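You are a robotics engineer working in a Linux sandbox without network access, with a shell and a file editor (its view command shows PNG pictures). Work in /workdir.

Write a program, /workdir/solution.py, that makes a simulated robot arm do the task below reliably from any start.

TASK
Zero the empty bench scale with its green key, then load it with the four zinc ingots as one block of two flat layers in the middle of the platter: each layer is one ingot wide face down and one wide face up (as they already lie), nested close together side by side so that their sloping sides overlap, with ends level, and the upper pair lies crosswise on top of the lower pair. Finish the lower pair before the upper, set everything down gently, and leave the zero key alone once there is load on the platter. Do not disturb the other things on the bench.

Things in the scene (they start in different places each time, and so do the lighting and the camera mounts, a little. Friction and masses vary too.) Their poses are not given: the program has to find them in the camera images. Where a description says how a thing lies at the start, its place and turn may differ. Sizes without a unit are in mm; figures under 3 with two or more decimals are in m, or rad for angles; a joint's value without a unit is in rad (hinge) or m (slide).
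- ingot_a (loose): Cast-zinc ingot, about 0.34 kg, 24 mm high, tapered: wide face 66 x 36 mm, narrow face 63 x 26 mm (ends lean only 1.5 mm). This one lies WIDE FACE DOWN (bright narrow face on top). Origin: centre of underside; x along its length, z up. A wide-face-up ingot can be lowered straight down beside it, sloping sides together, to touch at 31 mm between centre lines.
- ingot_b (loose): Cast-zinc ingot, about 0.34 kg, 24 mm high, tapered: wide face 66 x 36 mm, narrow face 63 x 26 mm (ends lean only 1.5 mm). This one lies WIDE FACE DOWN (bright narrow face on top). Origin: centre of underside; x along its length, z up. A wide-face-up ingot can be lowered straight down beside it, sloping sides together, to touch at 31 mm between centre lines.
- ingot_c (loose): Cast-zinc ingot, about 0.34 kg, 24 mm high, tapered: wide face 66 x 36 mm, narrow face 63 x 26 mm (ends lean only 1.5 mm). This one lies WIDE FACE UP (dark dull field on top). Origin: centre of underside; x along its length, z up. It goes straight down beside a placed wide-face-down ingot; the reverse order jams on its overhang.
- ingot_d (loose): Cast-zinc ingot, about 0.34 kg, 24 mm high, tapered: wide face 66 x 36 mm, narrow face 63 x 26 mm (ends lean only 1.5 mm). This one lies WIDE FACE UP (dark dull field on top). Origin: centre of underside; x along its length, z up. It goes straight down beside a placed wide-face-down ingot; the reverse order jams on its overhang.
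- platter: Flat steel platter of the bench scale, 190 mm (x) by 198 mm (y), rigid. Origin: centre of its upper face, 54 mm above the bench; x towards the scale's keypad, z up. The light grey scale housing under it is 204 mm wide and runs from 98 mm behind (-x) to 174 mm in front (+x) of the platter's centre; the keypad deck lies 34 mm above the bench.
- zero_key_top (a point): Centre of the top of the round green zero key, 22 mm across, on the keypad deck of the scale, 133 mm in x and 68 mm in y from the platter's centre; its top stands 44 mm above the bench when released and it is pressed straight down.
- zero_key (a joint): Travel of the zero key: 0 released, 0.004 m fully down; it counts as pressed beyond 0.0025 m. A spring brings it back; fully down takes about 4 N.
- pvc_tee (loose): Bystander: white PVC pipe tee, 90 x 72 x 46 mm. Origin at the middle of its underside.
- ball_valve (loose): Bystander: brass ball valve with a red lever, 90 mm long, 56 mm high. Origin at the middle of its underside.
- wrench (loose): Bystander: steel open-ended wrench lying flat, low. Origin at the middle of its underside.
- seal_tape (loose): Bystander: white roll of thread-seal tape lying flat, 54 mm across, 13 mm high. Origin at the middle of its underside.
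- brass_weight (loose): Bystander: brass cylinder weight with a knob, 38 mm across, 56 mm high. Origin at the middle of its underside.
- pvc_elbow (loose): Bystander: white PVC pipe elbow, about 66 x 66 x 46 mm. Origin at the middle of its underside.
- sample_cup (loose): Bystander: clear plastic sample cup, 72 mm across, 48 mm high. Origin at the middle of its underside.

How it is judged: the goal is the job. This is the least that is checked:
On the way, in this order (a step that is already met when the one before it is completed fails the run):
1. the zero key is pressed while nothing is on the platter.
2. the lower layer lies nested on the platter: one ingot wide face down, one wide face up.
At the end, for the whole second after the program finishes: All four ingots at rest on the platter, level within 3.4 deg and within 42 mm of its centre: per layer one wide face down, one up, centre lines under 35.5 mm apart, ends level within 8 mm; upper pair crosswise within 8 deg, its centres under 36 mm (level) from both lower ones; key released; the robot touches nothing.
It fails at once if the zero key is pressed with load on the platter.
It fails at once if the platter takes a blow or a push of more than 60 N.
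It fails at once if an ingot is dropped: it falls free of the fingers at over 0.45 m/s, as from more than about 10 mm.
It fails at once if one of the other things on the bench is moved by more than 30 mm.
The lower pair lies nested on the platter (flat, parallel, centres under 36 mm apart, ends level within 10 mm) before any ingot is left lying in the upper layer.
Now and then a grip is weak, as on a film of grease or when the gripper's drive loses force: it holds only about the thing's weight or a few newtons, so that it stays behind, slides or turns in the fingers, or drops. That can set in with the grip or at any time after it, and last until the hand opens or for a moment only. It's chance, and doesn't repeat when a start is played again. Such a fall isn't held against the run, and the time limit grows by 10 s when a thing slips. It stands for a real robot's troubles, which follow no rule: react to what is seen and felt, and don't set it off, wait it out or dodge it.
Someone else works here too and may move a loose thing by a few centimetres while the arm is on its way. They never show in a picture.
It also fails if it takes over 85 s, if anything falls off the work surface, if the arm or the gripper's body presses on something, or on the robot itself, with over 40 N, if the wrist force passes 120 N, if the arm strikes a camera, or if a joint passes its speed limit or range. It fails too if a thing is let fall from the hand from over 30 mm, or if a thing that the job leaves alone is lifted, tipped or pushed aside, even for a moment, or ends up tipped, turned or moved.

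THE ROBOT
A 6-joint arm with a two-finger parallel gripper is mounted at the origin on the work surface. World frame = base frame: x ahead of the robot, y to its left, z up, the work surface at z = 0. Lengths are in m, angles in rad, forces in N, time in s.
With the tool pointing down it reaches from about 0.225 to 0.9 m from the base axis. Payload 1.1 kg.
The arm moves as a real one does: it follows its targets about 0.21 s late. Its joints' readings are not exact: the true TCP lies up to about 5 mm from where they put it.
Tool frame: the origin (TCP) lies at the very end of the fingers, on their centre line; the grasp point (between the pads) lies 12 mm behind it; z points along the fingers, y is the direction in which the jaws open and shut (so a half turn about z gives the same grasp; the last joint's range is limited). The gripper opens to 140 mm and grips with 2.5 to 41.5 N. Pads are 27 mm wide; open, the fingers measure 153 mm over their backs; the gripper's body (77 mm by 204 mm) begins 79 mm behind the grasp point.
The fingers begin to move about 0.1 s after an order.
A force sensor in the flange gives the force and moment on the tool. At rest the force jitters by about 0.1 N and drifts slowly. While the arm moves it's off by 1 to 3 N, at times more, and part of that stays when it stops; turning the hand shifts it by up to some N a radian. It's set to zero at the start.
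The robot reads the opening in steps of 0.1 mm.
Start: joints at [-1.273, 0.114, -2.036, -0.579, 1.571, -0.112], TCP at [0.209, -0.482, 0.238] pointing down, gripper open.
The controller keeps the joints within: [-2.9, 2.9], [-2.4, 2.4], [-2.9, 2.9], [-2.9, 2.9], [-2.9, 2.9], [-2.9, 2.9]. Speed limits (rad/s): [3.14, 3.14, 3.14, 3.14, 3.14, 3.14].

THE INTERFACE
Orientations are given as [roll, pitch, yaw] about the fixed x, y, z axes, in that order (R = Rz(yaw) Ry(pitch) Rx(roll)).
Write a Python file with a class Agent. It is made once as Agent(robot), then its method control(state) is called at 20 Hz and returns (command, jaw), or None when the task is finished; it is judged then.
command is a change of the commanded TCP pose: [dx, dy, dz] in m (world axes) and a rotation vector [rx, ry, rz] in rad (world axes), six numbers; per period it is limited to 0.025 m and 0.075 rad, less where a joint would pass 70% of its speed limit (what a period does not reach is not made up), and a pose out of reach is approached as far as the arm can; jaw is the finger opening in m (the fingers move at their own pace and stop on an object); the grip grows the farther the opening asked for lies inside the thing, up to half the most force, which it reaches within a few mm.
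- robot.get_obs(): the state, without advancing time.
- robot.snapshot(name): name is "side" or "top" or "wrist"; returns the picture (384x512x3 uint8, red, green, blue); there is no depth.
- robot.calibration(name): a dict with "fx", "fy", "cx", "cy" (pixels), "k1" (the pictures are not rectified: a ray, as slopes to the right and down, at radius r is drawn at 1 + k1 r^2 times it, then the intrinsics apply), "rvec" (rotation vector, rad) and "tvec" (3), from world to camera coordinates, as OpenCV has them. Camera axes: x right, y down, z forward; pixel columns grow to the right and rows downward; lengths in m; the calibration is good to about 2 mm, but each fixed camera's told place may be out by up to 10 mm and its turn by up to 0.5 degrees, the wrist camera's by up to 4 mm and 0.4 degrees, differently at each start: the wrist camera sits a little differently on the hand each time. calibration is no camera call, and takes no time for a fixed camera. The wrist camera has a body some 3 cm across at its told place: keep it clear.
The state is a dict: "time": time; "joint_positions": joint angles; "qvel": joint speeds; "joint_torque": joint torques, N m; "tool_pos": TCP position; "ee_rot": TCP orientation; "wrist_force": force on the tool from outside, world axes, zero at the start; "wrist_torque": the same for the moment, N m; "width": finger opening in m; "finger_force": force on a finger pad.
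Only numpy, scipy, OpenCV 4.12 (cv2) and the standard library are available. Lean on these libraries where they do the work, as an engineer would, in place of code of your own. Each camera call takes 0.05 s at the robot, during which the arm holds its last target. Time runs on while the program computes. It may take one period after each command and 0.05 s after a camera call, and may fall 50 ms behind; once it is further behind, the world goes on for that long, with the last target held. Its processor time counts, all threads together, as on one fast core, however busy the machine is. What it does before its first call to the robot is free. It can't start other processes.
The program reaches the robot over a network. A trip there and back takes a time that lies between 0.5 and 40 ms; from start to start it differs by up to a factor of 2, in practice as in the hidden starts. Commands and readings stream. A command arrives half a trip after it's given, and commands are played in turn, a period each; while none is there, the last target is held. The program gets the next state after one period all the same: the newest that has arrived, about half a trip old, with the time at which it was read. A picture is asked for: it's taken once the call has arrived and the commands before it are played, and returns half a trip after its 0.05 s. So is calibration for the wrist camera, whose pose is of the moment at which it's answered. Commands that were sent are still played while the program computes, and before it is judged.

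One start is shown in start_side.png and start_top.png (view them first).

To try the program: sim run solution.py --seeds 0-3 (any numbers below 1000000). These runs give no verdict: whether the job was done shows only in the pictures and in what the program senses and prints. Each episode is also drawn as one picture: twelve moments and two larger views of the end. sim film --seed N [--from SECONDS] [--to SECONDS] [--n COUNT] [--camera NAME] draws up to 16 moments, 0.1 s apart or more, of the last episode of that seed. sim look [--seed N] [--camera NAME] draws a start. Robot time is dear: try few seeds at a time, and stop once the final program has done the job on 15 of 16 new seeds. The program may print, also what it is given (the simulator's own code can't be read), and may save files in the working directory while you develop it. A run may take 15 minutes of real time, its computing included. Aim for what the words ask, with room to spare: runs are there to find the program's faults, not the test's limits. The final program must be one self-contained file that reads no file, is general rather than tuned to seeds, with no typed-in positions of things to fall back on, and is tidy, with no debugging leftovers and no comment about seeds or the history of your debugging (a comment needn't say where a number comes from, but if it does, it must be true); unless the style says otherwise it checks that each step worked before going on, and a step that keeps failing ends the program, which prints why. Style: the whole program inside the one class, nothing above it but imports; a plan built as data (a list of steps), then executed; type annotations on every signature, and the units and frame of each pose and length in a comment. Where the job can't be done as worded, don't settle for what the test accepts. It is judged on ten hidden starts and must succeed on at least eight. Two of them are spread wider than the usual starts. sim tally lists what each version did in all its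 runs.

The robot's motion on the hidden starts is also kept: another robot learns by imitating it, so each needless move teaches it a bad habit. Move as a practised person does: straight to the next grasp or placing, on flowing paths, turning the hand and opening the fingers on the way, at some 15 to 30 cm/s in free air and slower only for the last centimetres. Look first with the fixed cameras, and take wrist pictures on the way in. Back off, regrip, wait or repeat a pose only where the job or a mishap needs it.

View /workdir/start_side.png

View /workdir/start_top.png

```bash
cd /workdir; ls -la; sim --help; sim run --help; sim film --help; sim look --help; nproc; python3 -c "import cv2,scipy,numpy;print(cv2.__version__,scipy.__version__,numpy.__version__)"
```

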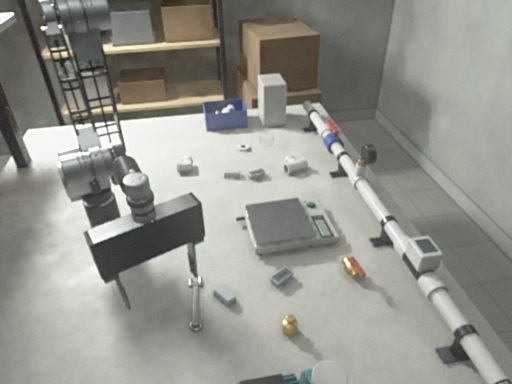

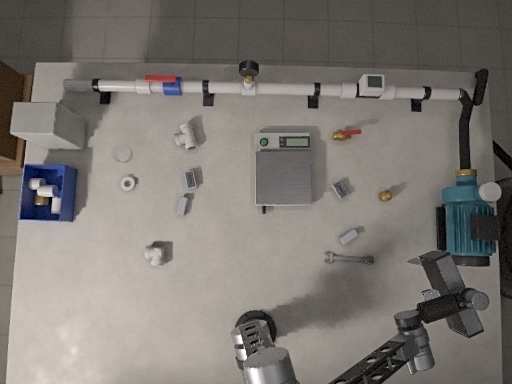

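```text
total 516
drwxr-xr-x  3 agent agent   4096 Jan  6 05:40 .
drwxr-xr-x 23 root  root    4096 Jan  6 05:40 ..
drwxr-xr-x  2 agent agent   4096 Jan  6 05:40 pics
-rw-r--r--  1 agent agent 252125 Jan  1  1970 start_side.png
-rw-r--r--  1 agent agent 258839 Jan  1  1970 start_top.png
usage: sim [-h] {run,look,film,tally} ...

positional arguments:
  {run,look,film,tally}

options:
  -h, --help            show this help message and exit
usage: sim run [-h] [--seeds SEEDS] [--film] program

positional arguments:
  program

options:
  -h, --help     show this help message and exit
  --seeds SEEDS
  --film
usage: sim film [-h] [--seed SEED] [--from START] [--to STOP] [--n N]
                [--camera CAMERA]

options:
  -h, --help       show this help message and exit
  --seed SEED
  --from START
  --to STOP
  --n N
  --camera CAMERA
usage: sim look [-h] [--seed SEED] [--camera CAMERA]

options:
  -h, --help       show this help message and exit
  --seed SEED
  --camera CAMERA
4
4.12.0 1.16.1 2.3.5
```

```bash
cd /workdir; for s in 1 2 3; do sim look --seed $s; done; sim look --seed 1 --camera wrist; ls pics; sim tally
```

```text
picture: /workdir/pics/look_1.png
picture: /workdir/pics/look_2.png
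picture: /workdir/pics/look_3.png
picture: /workdir/pics/look_4.png
look_1.png
look_2.png
look_3.png
look_4.png
no runs yet
```

View /workdir/pics/look_1.png

View /workdir/pics/look_2.png

View /workdir/pics/look_3.png

View /workdir/pics/look_4.png

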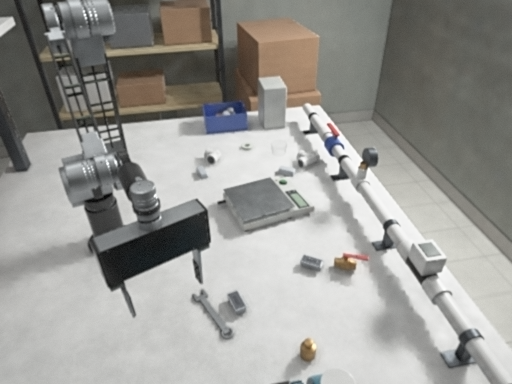

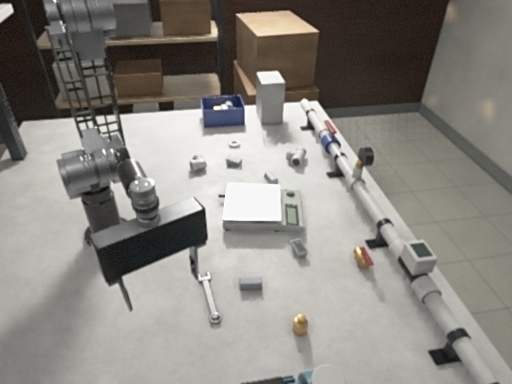

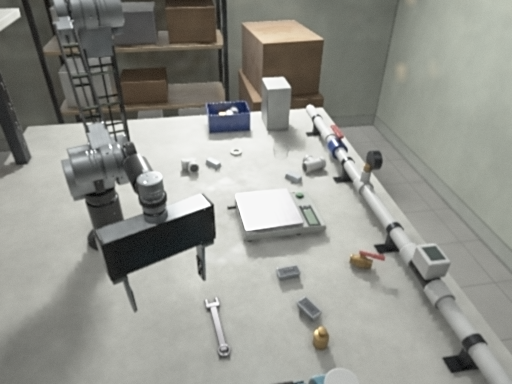

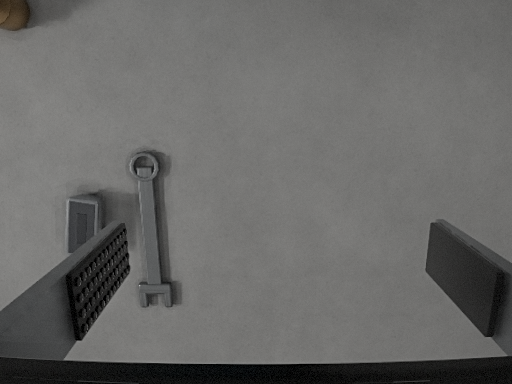

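```bash
mkdir -p /workdir/dev/data; cd /workdir; cat > dev/probe0.py <<'E'
import numpy as np, pickle, os, time
class Agent:
    def __init__(s, robot):
        s.r=robot
    def control(s, st):
        d={'state':st}
        for n in ('top','side','wrist'):
            d[n]=s.r.snapshot(n); d[n+'_cal']=s.r.calibration(n)
        d['top2']=s.r.snapshot('top')
        k=len([f for f in os.listdir('/workdir/dev/data') if f.startswith('start')])
        pickle.dump(d,open('/workdir/dev/data/start_%d_%d.pkl'%(k,int(d['top'].sum())%100000),'wb'))
        print(k,int(d['top'].sum())%100000)
        if k==0:
            print(st); print(d['top_cal'],d['side_cal'],d['wrist_cal'])
        return None
E
time sim run dev/probe0.py --seeds 0-1; ls dev/data pics
```

```text
seed 0: ran (1.59 s)
  peaks (forces smoothed over 0.04 s; joint_speed as a share of its limit): {'wrist_N': 0.03, 'joint_speed': 0.0}
  printed:
    1 49058
seed 1: ran (1.58 s)
  peaks (forces smoothed over 0.04 s; joint_speed as a share of its limit): {'wrist_N': 0.03, 'joint_speed': 0.0}
  printed:
    0 86617
    {'time': 0.0, 'joint_positions': array([-1.27299825,  0.11382154, -2.0369849 , -0.57776388,  1.57080499,
           -0.1119953 ]), 'qvel': array([-9.41507303e-05,  3.01360076e-04, -1.61458149e-03,  7.33716074e-04,
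            2.02975371e-03,  1.59250983e-03]), 'joint_torque': array([  0.04835792, -14.61117826,  10.30012563,  -2.19176764,
             0.04079914,   0.04456663]), 'tool_pos': array([ 0.20894626, -0.4807764 ,  0.23771255]), 'ee_rot': array([-3.14133300e+00,  2.23118924e-03, -1.16100266e+00]), 'wrist_force': array([0., 0., 0.]), 'wrist_torque': array([0.01338936, 0.00892573, 0.00504526]), 'finger_force': 0.0, 'width': 0.13968}
    {'fx': 345.0976986333601, 'fy': 345.0976986333601, 'cx': 250.45852470845932, 'cy': 191.27231452150951, 'k1': -0.048076989589511655, 'rvec': array([ 2.12333988, -2.16691926,  0.14763934]), 'tvec': array([0.06043377, 0.48308768, 1.20000947])} {'fx': 397.7373352311611, 'fy': 397.7373352311611, 'cx': 253.57330966408708, 'cy': 198.25399820380275, 'k1': -0.006301690146054037, 'rvec': array([ 2.19927511, -0.21553924,  0.07555765]), 'tvec': array([-0.47021697,  0.13275284,  1.30758083])} {'fx': 397.3739775757342, 'fy': 397.3739775757342, 'cx': 259.90868862741723, 'cy': 188.04689238823815, 'k1': -0.09214759708311905, 'rvec': array([-0.62545173,  3.00726428,  0.36213069]), 'tvec': array([0.01080732, 0.47788808, 0.54045392])}
2 run
dev/data:
start_0_86617.pkl
start_1_49058.pkl

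pics:
look_1.png
look_2.png
look_3.png
look_4.png

real	0m4.453s
user	0m0.037s
sys	0m0.010s
```

```bash
cd /workdir; sim run dev/probe0.py --seeds 2-23 > dev/p0.log; python3 - <<'E'
import re,os,glob
t=open('/workdir/dev/p0.log').read()
m={'49058':0,'86617':1}
for s,h in re.findall(r'seed (\d+):.*?printed:\s+\d+ (\d+)',t,re.S): m[h]=int(s)
for f in glob.glob('/workdir/dev/data/start_*'):
    h=f[:-4].split('_')[-1]; os.rename(f,'/workdir/dev/data/s%d.pkl'%m[h])
import pickle,cv2,numpy as np
ims=[pickle.load(open('/workdir/dev/data/s%d.pkl'%i,'rb'))['top'][...,::-1] for i in range(24)]
for k in range(2):
    cv2.imwrite('/workdir/pics/tops%d.png'%k,np.vstack([np.hstack([im[50:330] for im in ims[k*12+r*3:k*12+r*3+3]]) for r in range(4)]))
from scipy.spatial.transform import Rotation as R
np.set_printoptions(precision=4,suppress=True)
for i in range(8):
    d=pickle.load(open('/workdir/dev/data/s%d.pkl'%i,'rb'))
    for n in('top','side','wrist'):
        c=d[n+'_cal'];Rc=R.from_rotvec(c['rvec']).as_matrix();p=-Rc.T@c['tvec']
        if n=='wrist':
            Rt=R.from_euler('xyz',d['state']['ee_rot']).as_matrix()
            print(n,Rt.T@(p-d['state']['tool_pos']),(Rt.T@Rc.T)[:,2],(Rt.T@Rc.T)[:,0],round(c['fx']),round(c['k1'],3))
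        else: print(n,p,Rc[2],round(c['fx']),round(c['k1'],3))
E
```

View /workdir/pics/tops0.png

View /workdir/pics/tops1.png

```text
top [0.3314 0.0342 1.2389] [ 0.133  -0.0028 -0.9911] 345 -0.048
side [ 0.3062 -1.0583  0.8592] [ 0.1319  0.8003 -0.5848] 398 -0.006
wrist [ 0.0679 -0.011  -0.174 ] [-0.2352  0.0003  0.9719] [ 0.0003  1.     -0.0003] 397 -0.092
top [0.3089 0.0463 1.2568] [ 0.142   0.0035 -0.9899] 345 -0.048
side [ 0.3059 -1.0444  0.8741] [ 0.1325  0.7923 -0.5956] 398 -0.006
wrist [ 0.0679 -0.011  -0.174 ] [-0.2352  0.0003  0.9719] [ 0.0003  1.     -0.0003] 397 -0.092
top [0.3239 0.0613 1.2665] [ 0.1394 -0.0227 -0.99  ] 345 -0.048
side [ 0.3033 -1.038   0.8966] [ 0.1456  0.7803 -0.6082] 398 -0.006
wrist [ 0.0679 -0.0109 -0.174 ] [-0.2352  0.0003  0.9719] [ 0.0003  1.     -0.0003] 397 -0.092
top [0.3364 0.0447 1.2666] [ 0.1084  0.0074 -0.9941] 345 -0.048
side [ 0.2857 -1.0306  0.8618] [ 0.1444  0.7915 -0.5939] 398 -0.006
wrist [ 0.0679 -0.011  -0.174 ] [-0.2352  0.0003  0.9719] [ 0.0003  1.     -0.0003] 397 -0.092
top [0.3108 0.0326 1.2584] [ 0.1439  0.0153 -0.9895] 345 -0.048
side [ 0.3214 -1.0729  0.8888] [ 0.0992  0.7986 -0.5936] 398 -0.006
wrist [ 0.0679 -0.0109 -0.174 ] [-0.2352  0.0003  0.9719] [ 0.0003  1.     -0.0003] 397 -0.092
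top [0.321  0.0568 1.2473] [ 0.1296 -0.0185 -0.9914] 345 -0.048
side [ 0.2867 -1.0481  0.8818] [ 0.1388  0.8005 -0.583 ] 398 -0.006
wrist [ 0.0679 -0.0109 -0.174 ] [-0.2352  0.0003  0.9719] [ 0.0003  1.     -0.0003] 397 -0.092
top [0.3464 0.0318 1.2525] [ 0.1193 -0.0035 -0.9929] 345 -0.048
side [ 0.3047 -1.054   0.8756] [ 0.1276  0.8025 -0.5828] 398 -0.006
wrist [ 0.0679 -0.011  -0.174 ] [-0.2352  0.0003  0.9719] [ 0.0003  1.     -0.0003] 397 -0.092
top [0.3047 0.0347 1.2418] [ 0.1488  0.0164 -0.9887] 345 -0.048
side [ 0.2868 -1.0604  0.8821] [ 0.1257  0.7947 -0.5938] 398 -0.006
wrist [ 0.0679 -0.011  -0.174 ] [-0.2352  0.0003  0.9719] [ 0.0003  1.     -0.0003] 397 -0.092
```

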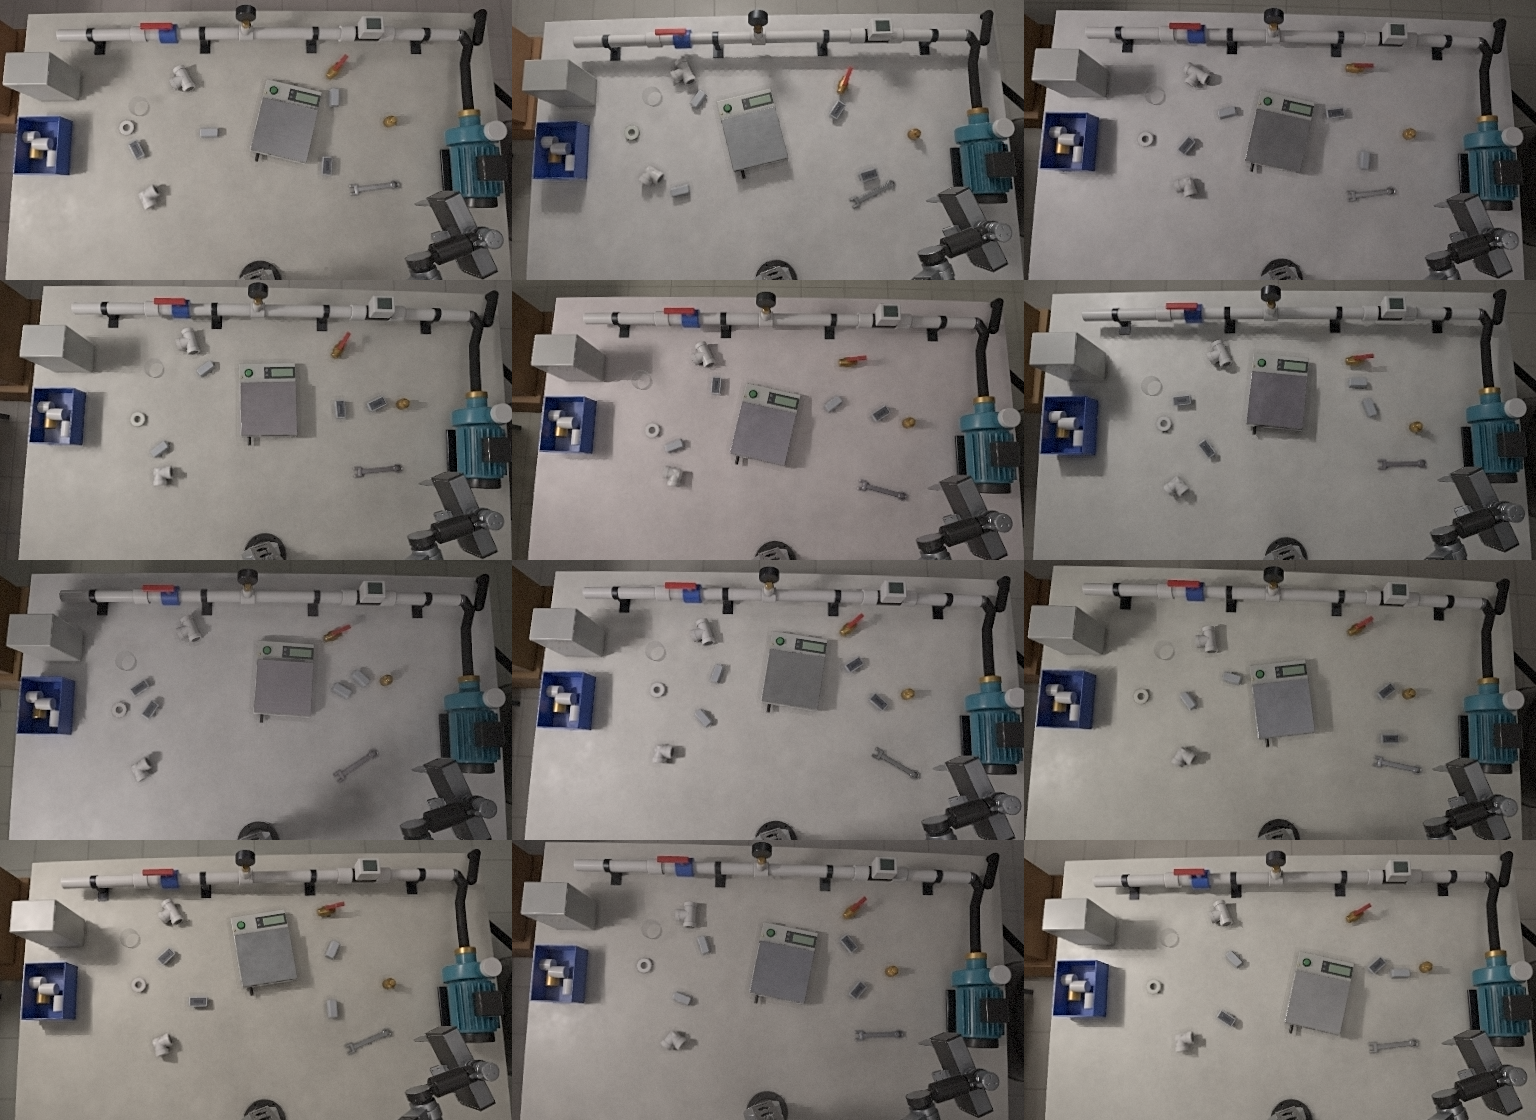

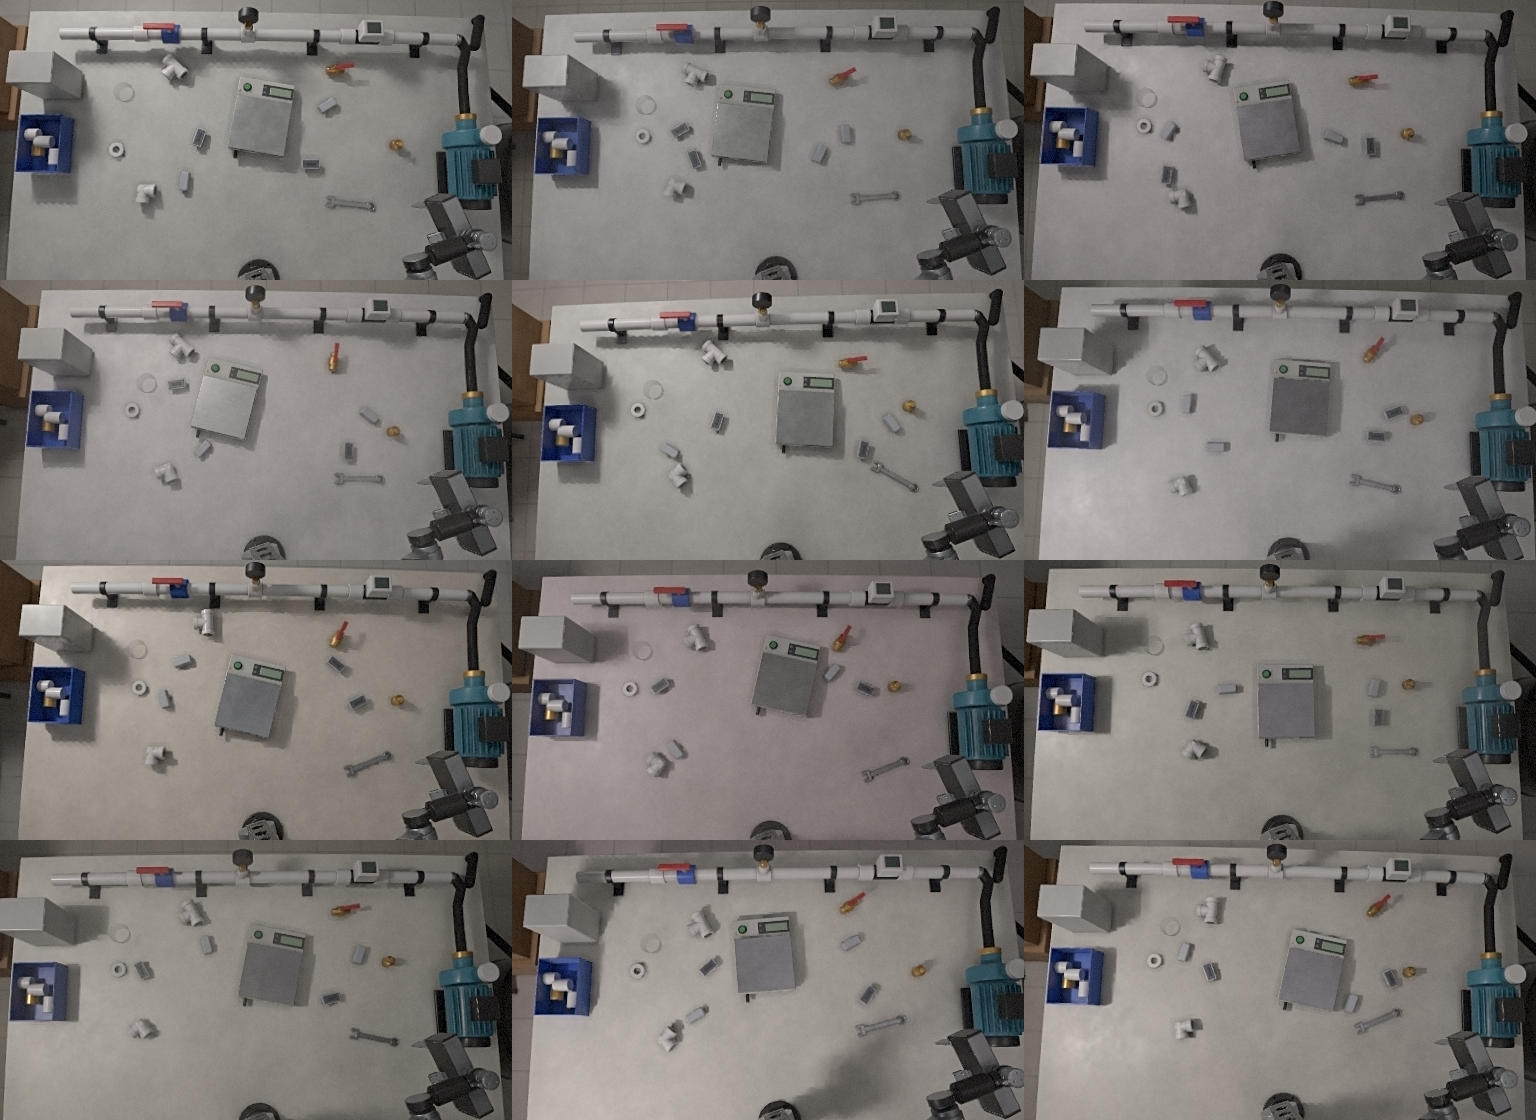

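```bash
cd /workdir; cat > dev/util.py <<'E'
import pickle,cv2,numpy as np
from scipy.spatial.transform import Rotation as R
np.set_printoptions(precision=4,suppress=True,linewidth=160)
def load(i): return pickle.load(open('/workdir/dev/data/s%d.pkl'%i,'rb'))
def proj(c,P):
    q=P@R.from_rotvec(c['rvec']).as_matrix().T+c['tvec']
    u=q[...,:2]/q[...,2:]; u=u*(1+c['k1']*(u**2).sum(-1,keepdims=True))
    return u*[c['fx'],c['fy']]+[c['cx'],c['cy']]
def ortho(im,c,z,x0,x1,y0,y1,res):
    X,Y=np.meshgrid(np.arange(x1,x0,-res),np.arange(y1,y0,-res),indexing='ij')
    p=proj(c,np.stack([X,Y,0*X+z],-1)).astype(np.float32)
    return cv2.remap(im,p[...,0],p[...,1],cv2.INTER_CUBIC)
E
cd dev; python3 - <<'E'
from util import *
o=[]
for i in (0,6,15):
    d=load(i)
    o.append(ortho(d['top'],d['top_cal'],.024,.2,.75,-.5,.55,.0008))
im=np.vstack(o)[...,::-1]
cv2.imwrite('../pics/z.png',np.clip(im*1.4,0,255))
E
```

View /workdir/pics/z.png

```text
[ WARN:0@0.678] global loadsave.cpp:1063 imwrite_ Unsupported depth image for selected encoder is fallbacked to CV_8U.
```

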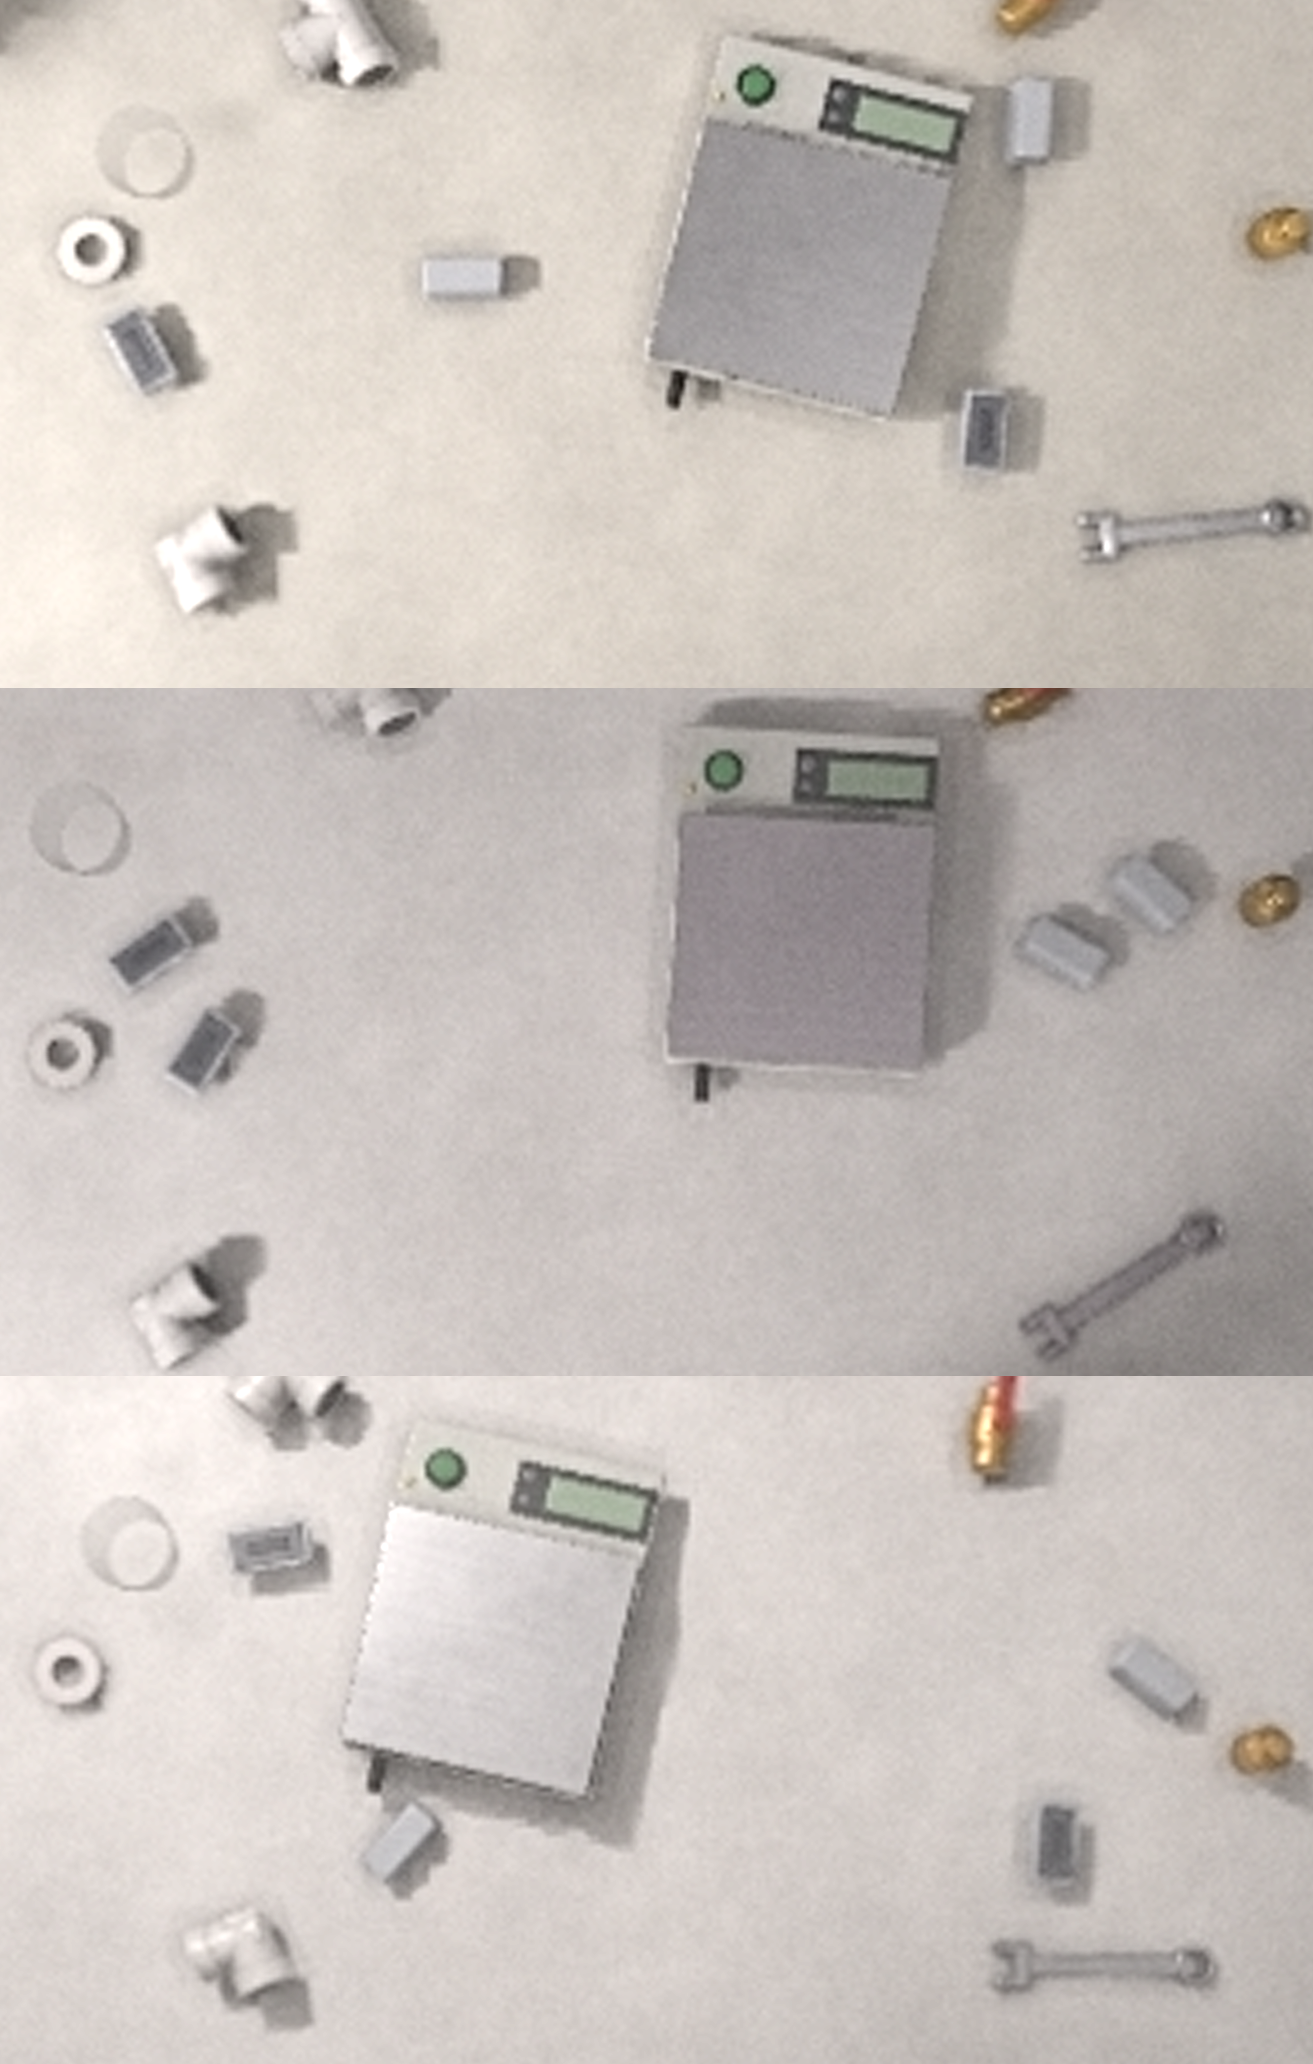

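```bash
cd /workdir/dev; python3 - <<'E'
from util import *
rows=[]
for i in (0,1,2,6,13,15,19,20):
    d=load(i); o=[]
    for n in('top','side'):
        im=ortho(d[n],d[n+'_cal'],.02,.15,.8,-.55,.6,.003).astype(np.float32)+1
        b=cv2.GaussianBlur(im,(0,0),1.5)
        ch=np.log(b[...,2]/b[...,0]); ch-=np.median(ch)
        o.append(im[...,::-1]);o.append(np.repeat((100+ch*1000)[...,None],3,2))
    rows.append(np.hstack(o))
cv2.imwrite('../pics/z.png',np.clip(np.vstack(rows),0,255).astype('u1'))
d=load(0);print((d['top'].astype(float)-d['top2']).std((0,1))/1.414)
E
```

View /workdir/pics/z.png

```text
[2.0499 2.0547 2.0516]
```

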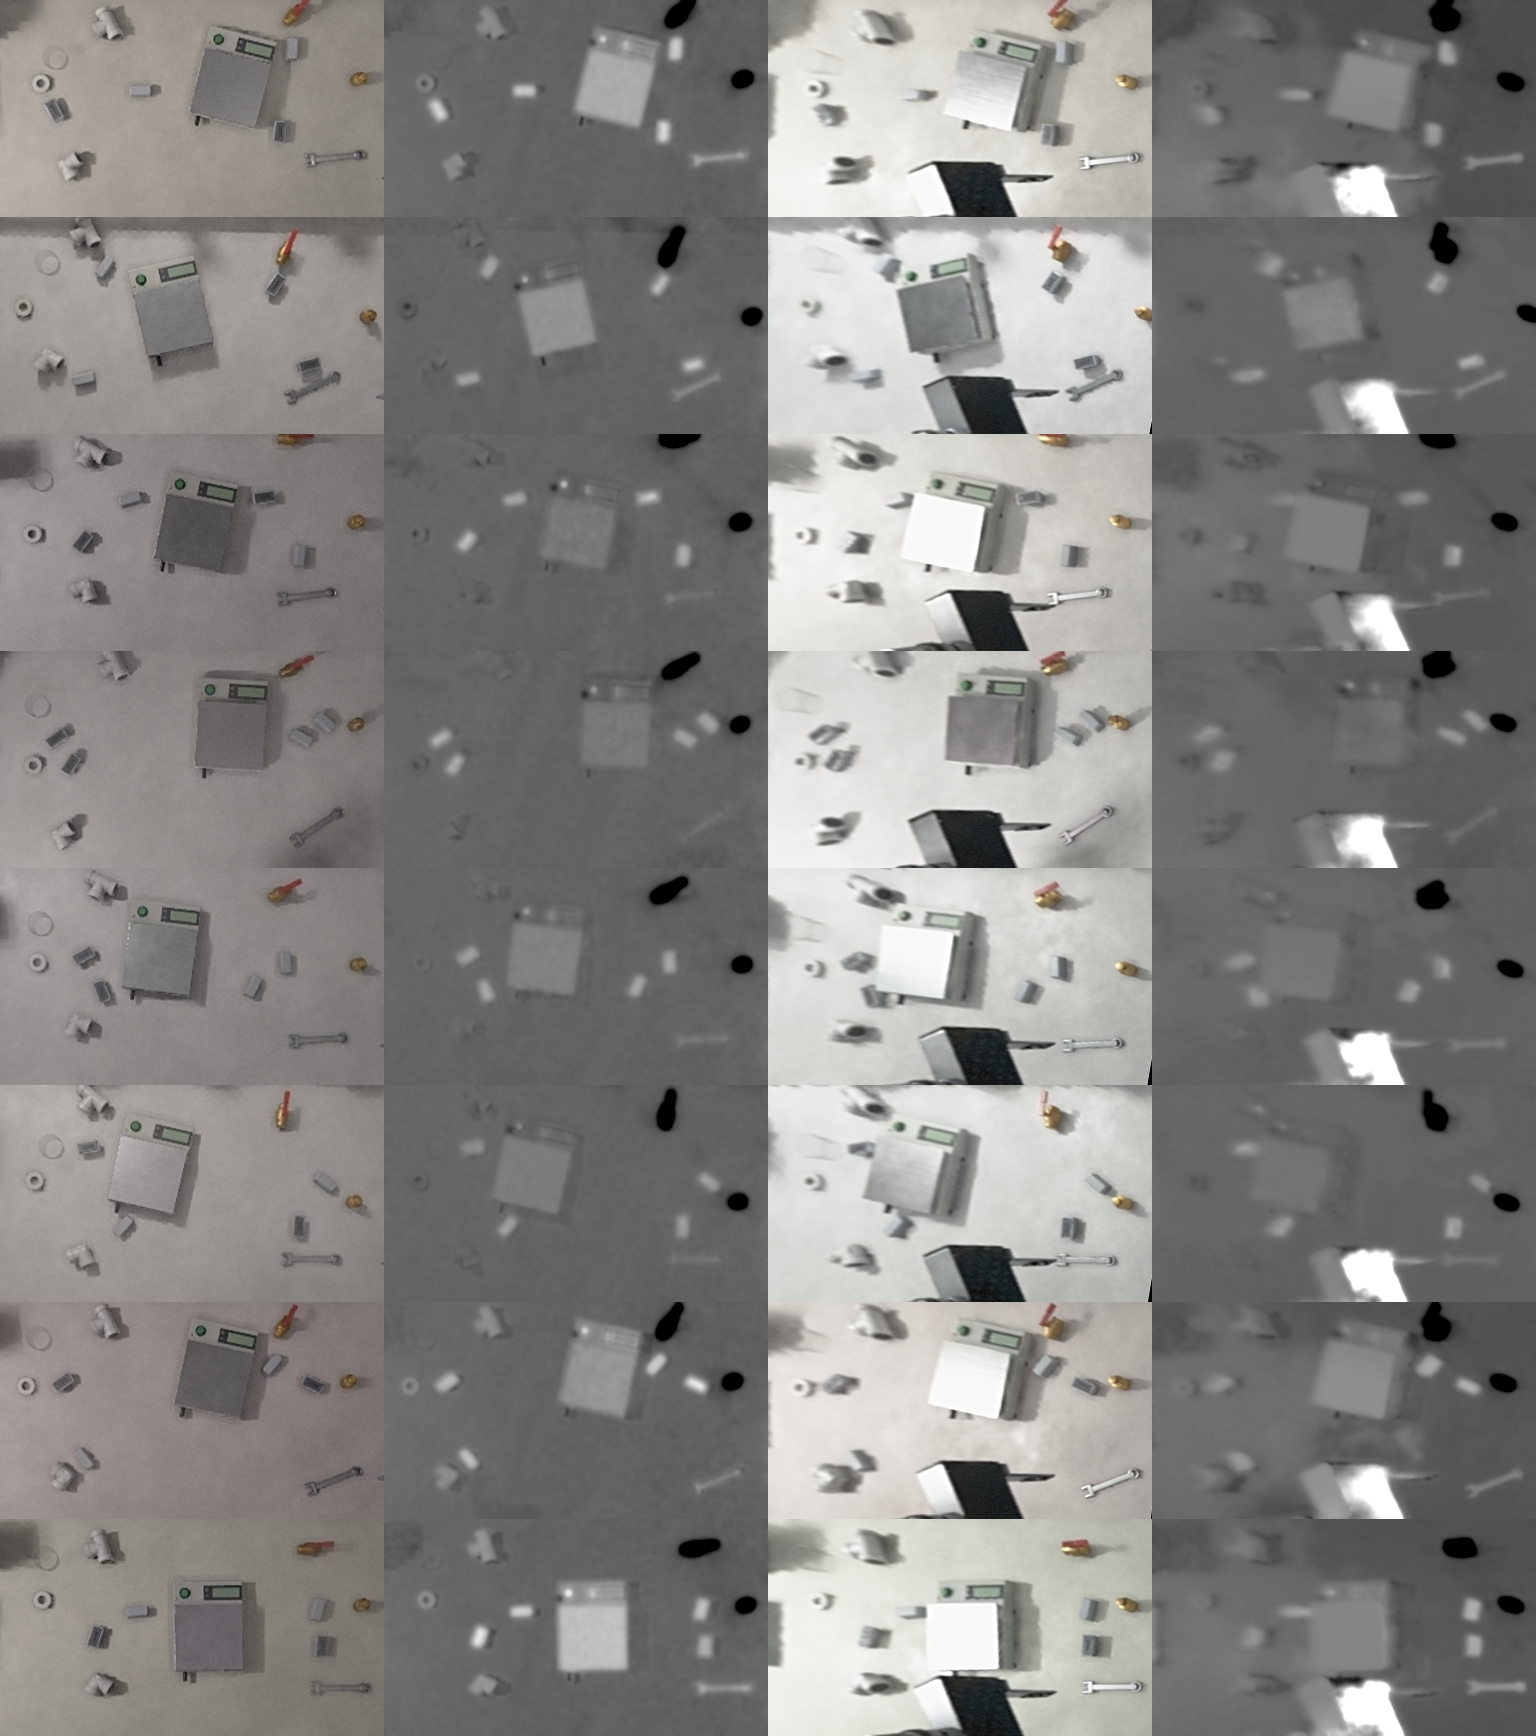

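```bash
cd /workdir/dev; cat > top.py <<'E'
import numpy as np, cv2
from scipy.spatial.transform import Rotation as R
def proj(c,P):
    q=P@R.from_rotvec(c['rvec']).as_matrix().T+c['tvec']
    u=q[...,:2]/q[...,2:]; u=u*(1+c['k1']*(u**2).sum(-1,keepdims=True))
    return u*[c['fx'],c['fy']]+[c['cx'],c['cy']]
def plan(im,c,z,lo,hi,res):
    X,Y=np.meshgrid(np.arange(lo[0],hi[0],res),np.arange(lo[1],hi[1],res))
    p=proj(c,np.stack([X,Y,0*X+z],-1)).astype(np.float32)
    return cv2.remap(im.astype(np.float32),p[...,0],p[...,1],cv2.INTER_LINEAR,borderMode=cv2.BORDER_REPLICATE)
def rot(a): return np.array([[np.cos(a),-np.sin(a)],[np.sin(a),np.cos(a)]])
LO=np.array([.12,-.6]);HI=np.array([.85,.62])
def scale(im,c):
    res=.002
    o=cv2.GaussianBlur(plan(im,c,.044,LO,HI,res),(0,0),1)+8
    g=np.log(o[...,1]/np.maximum(o[...,0],o[...,2]))
    o=o/np.median(o[::8,::8].reshape(-1,3),0)
    g=np.log(o[...,1]/np.maximum(o[...,0],o[...,2]))
    n,l,st,ce=cv2.connectedComponentsWithStats((g>.07).astype('u1'))
    bl=[(st[i,4]*4,LO+ce[i]*res,g[l==i].max()) for i in range(1,n) if st[i,4]>20]
    key=max(bl,key=lambda b:b[2]); lcd=max(bl,key=lambda b:b[0])
    d=key[1]-lcd[1]; yaw=np.arctan2(d[1],d[0])-np.pi/2
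    return key[1],yaw,bl
def ingots(im,c,cen,yaw):
    res=.003
    o=plan(im,c,.022,LO,HI,res)+8
    ch=np.log(o[...,2]/o[...,0]); lum=np.log(o.mean(2))
    X,Y=np.meshgrid(np.arange(LO[0],HI[0],res),np.arange(LO[1],HI[1],res))
    q=(np.stack([X,Y],-1)-cen)@rot(yaw)
    ch-=np.median(ch); ch=np.clip(ch,-.03,.25)
    ch[(q[...,0]>-.1)&(q[...,0]<.178)&(abs(q[...,1])<.106)]=0
    k=np.arange(-18,19)*res; K=np.stack(np.meshgrid(k,k),-1)
    S=[];A=np.arange(18)*np.pi/18
    for a in A:
        u=abs(K@rot(a)); d=np.maximum(u[...,0]-.032,u[...,1]-.017)
        i=np.clip(.5-d/res,0,1); r=((d>.002)&(d<.012))*1.
        S.append(cv2.filter2D(ch,-1,(i/i.sum()-r/r.sum()).astype('f4')))
    S=np.array(S);B=S.max(0);out=[]
    for _ in range(6):
        j,i=np.unravel_index(B.argmax(),B.shape); p=LO+np.array([i,j])*res; a=A[S[:,j,i].argmax()]
        u=abs((np.stack([X,Y],-1)-p)@rot(a)); d=np.maximum(u[...,0]-.032,u[...,1]-.017)
        out.append((p,a,B[j,i],lum[d<-.009].mean()-np.percentile(lum[(d>.004)&(d<.03)],70),lum[d<-.009].mean()-lum[(d>-.004)&(d<0)].mean()))
        B[np.hypot(X-p[0],Y-p[1])<.036]=0
    return out
E
python3 - <<'E'
from util import *
import top,time
from scipy.optimize import minimize
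for i in range(24):
    d=load(i);t=time.time()
    key,yaw,bl=top.scale(d['top'],d['top_cal']); cen=key-top.rot(yaw)@[.133,.068]
    o=top.plan(d['top'],d['top_cal'],.054,cen-.13,cen+.13,.001)+8; ch=cv2.GaussianBlur(np.log(o[...,2]/o[...,1]),(0,0),2)
    m=ch>(np.median(ch[80:180,80:180])+np.median(ch[:10]))/2
    m=cv2.morphologyEx(m.astype('u1'),cv2.MORPH_OPEN,cv2.getStructuringElement(2,(41,41)))
    cs=max(cv2.findContours(m,0,1)[0],key=len); r=cv2.minAreaRect(cs)
    ing=top.ingots(d['top'],d['top_cal'],cen,yaw)
    print(i,cen,round(yaw,2),[(int(b[0]),round(float(b[2]),2)) for b in bl],round(np.linalg.norm(bl[0][1]-bl[1][1]),4),np.round(np.array(r[0])-130,1),round((r[2]-np.degrees(yaw)+45)%90-45,1))
    s=''
    for p,a,sc,l1,l2 in ing:
        pts=np.array([[x,y] for x in(-.033,.033) for y in(-.0135,0,.0135)])@top.rot(a).T+p
        q=(pts-cen)@top.rot(yaw); g=np.hypot(np.maximum(abs(q[:,0]-.038)-.136,0),np.maximum(abs(q[:,1])-.102,0)).min()
        s+=' (%.2f %.2f s%.3f %.2f %.2f g%d)'%(*p,sc,l1,l2,g*1000)
    print('   ',s)
E
```

```text
0 [0.6085 0.0801] -1.57 [(576, 0.08), (728, 0.24)] 0.1223 [-47.5 -91. ] 0.0
     (0.41 -0.24 s0.069 -0.61 -0.43 g146) (0.65 -0.27 s0.067 0.03 0.14 g165) (0.47 0.44 s0.065 -0.54 -0.29 g238) (0.84 -0.60 s0.055 -1.22 -0.53 g501) (0.52 0.20 s0.040 -0.08 -0.03 g6) (0.85 -0.20 s0.038 -0.92 -0.46 g143)
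1 [0.4915 0.0814] 0.21 [(1652, 0.1), (820, 0.29)] 0.122 [ 2.3 -1.9] 1.0
     (0.85 -0.18 s0.061 -1.49 -0.19 g227) (0.85 -0.57 s0.056 -1.59 -0.28 g586) (0.85 0.62 s0.054 -1.41 -0.14 g425) (0.85 0.22 s0.054 -1.12 -0.39 g168) (0.36 -0.32 s0.049 -0.75 -0.42 g256) (0.60 -0.23 s0.047 -0.69 -0.41 g188)
2 [0.5004 0.0229] -0.21 [(2484, 0.12), (884, 0.27)] 0.1241 [-0.7 -1.6] 0.1
     (0.85 0.62 s0.050 -1.15 -0.43 g518) (0.48 0.35 s0.048 -0.72 -0.44 g190) (0.61 -0.19 s0.048 -0.74 -0.48 g46) (0.85 -0.60 s0.046 -1.66 -0.53 g491) (0.44 -0.30 s0.043 -0.11 0.06 g203) (0.85 -0.19 s0.038 -1.15 -0.74 g194)
3 [0.5797 0.1993] -1.57 [(716, 0.09), (772, 0.25)] 0.121 [ -51. -118.] 0.0
     (0.55 -0.40 s0.079 -0.67 -0.46 g394) (0.53 -0.27 s0.068 -0.64 -0.41 g284) (0.36 0.38 s0.061 -0.04 0.24 g106) (0.85 -0.20 s0.040 -0.95 -0.48 g249) (0.85 -0.60 s0.035 -1.24 -0.62 g611) (0.84 0.58 s0.032 -1.12 -0.71 g294)
4 [0.4437 0.0502] -0.22 [(2576, 0.12), (868, 0.26)] 0.1228 [ 0.9 -1.2] 0.3
     (0.53 -0.38 s0.066 -0.74 -0.48 g265) (0.62 0.23 s0.064 -0.71 -0.48 g87) (0.56 -0.20 s0.053 -0.08 0.14 g90) (0.40 0.37 s0.051 -0.07 0.20 g168) (0.85 0.32 s0.049 -0.15 -0.07 g266) (0.83 -0.59 s0.040 -1.55 -0.54 g521)
5 [0.5534 0.0255] -0.11 [(1460, 0.1), (760, 0.27)] 0.1227 [ 0.1 -0.5] 0.4
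     (0.39 0.28 s0.061 -0.73 -0.46 g144) (0.62 -0.27 s0.054 -0.11 0.16 g152) (0.56 0.37 s0.053 -0.66 -0.31 g203) (0.53 -0.31 s0.052 -0.11 0.09 g209) (0.85 0.20 s0.045 -1.50 -0.45 g112) (0.84 -0.19 s0.041 -1.92 -1.07 g124)
6 [ 0.5427 -0.0886] -0.05 [(1384, 0.1), (772, 0.21)] 0.1234 [ 1.3 -1.3] 0.5
     (0.46 0.39 s0.041 -0.64 -0.39 g344) (0.54 0.43 s0.040 -0.64 -0.34 g379) (0.85 0.33 s0.040 -0.06 -0.02 g319) (0.58 -0.37 s0.039 -0.08 0.04 g144) (0.54 -0.30 s0.035 -0.08 0.05 g73) (0.85 0.30 s0.016 -0.02 -0.01 g284)
7 [ 0.5669 -0.0495] -0.14 [(820, 0.09), (796, 0.25)] 0.1216 [ 8.3 -0.9] 0.8
     (0.85 -0.59 s0.075 -1.61 -0.74 g395) (0.63 -0.27 s0.071 -0.75 -0.45 g75) (0.50 -0.36 s0.070 -0.77 -0.48 g179) (0.84 0.59 s0.061 -1.52 -0.83 g546) (0.42 0.26 s0.054 -0.11 0.19 g184) (0.58 0.23 s0.053 -0.10 0.19 g152)
8 [0.5177 0.2099] -1.57 [(496, 0.08), (740, 0.24)] 0.1208 [  -2.  -117.5] 0.0
     (0.54 -0.39 s0.076 -0.77 -0.50 g388) (0.37 -0.40 s0.070 -0.79 -0.56 g400) (0.49 0.33 s0.061 -0.10 0.14 g0) (0.38 0.06 s0.051 -0.23 -0.06 g1) (0.84 -0.20 s0.047 -1.15 -0.69 g289) (0.85 -0.60 s0.045 -1.75 -0.91 g640)
Traceback (most recent call last):
  File "<stdin>", line 12, in <module>
IndexError: list index out of range
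```

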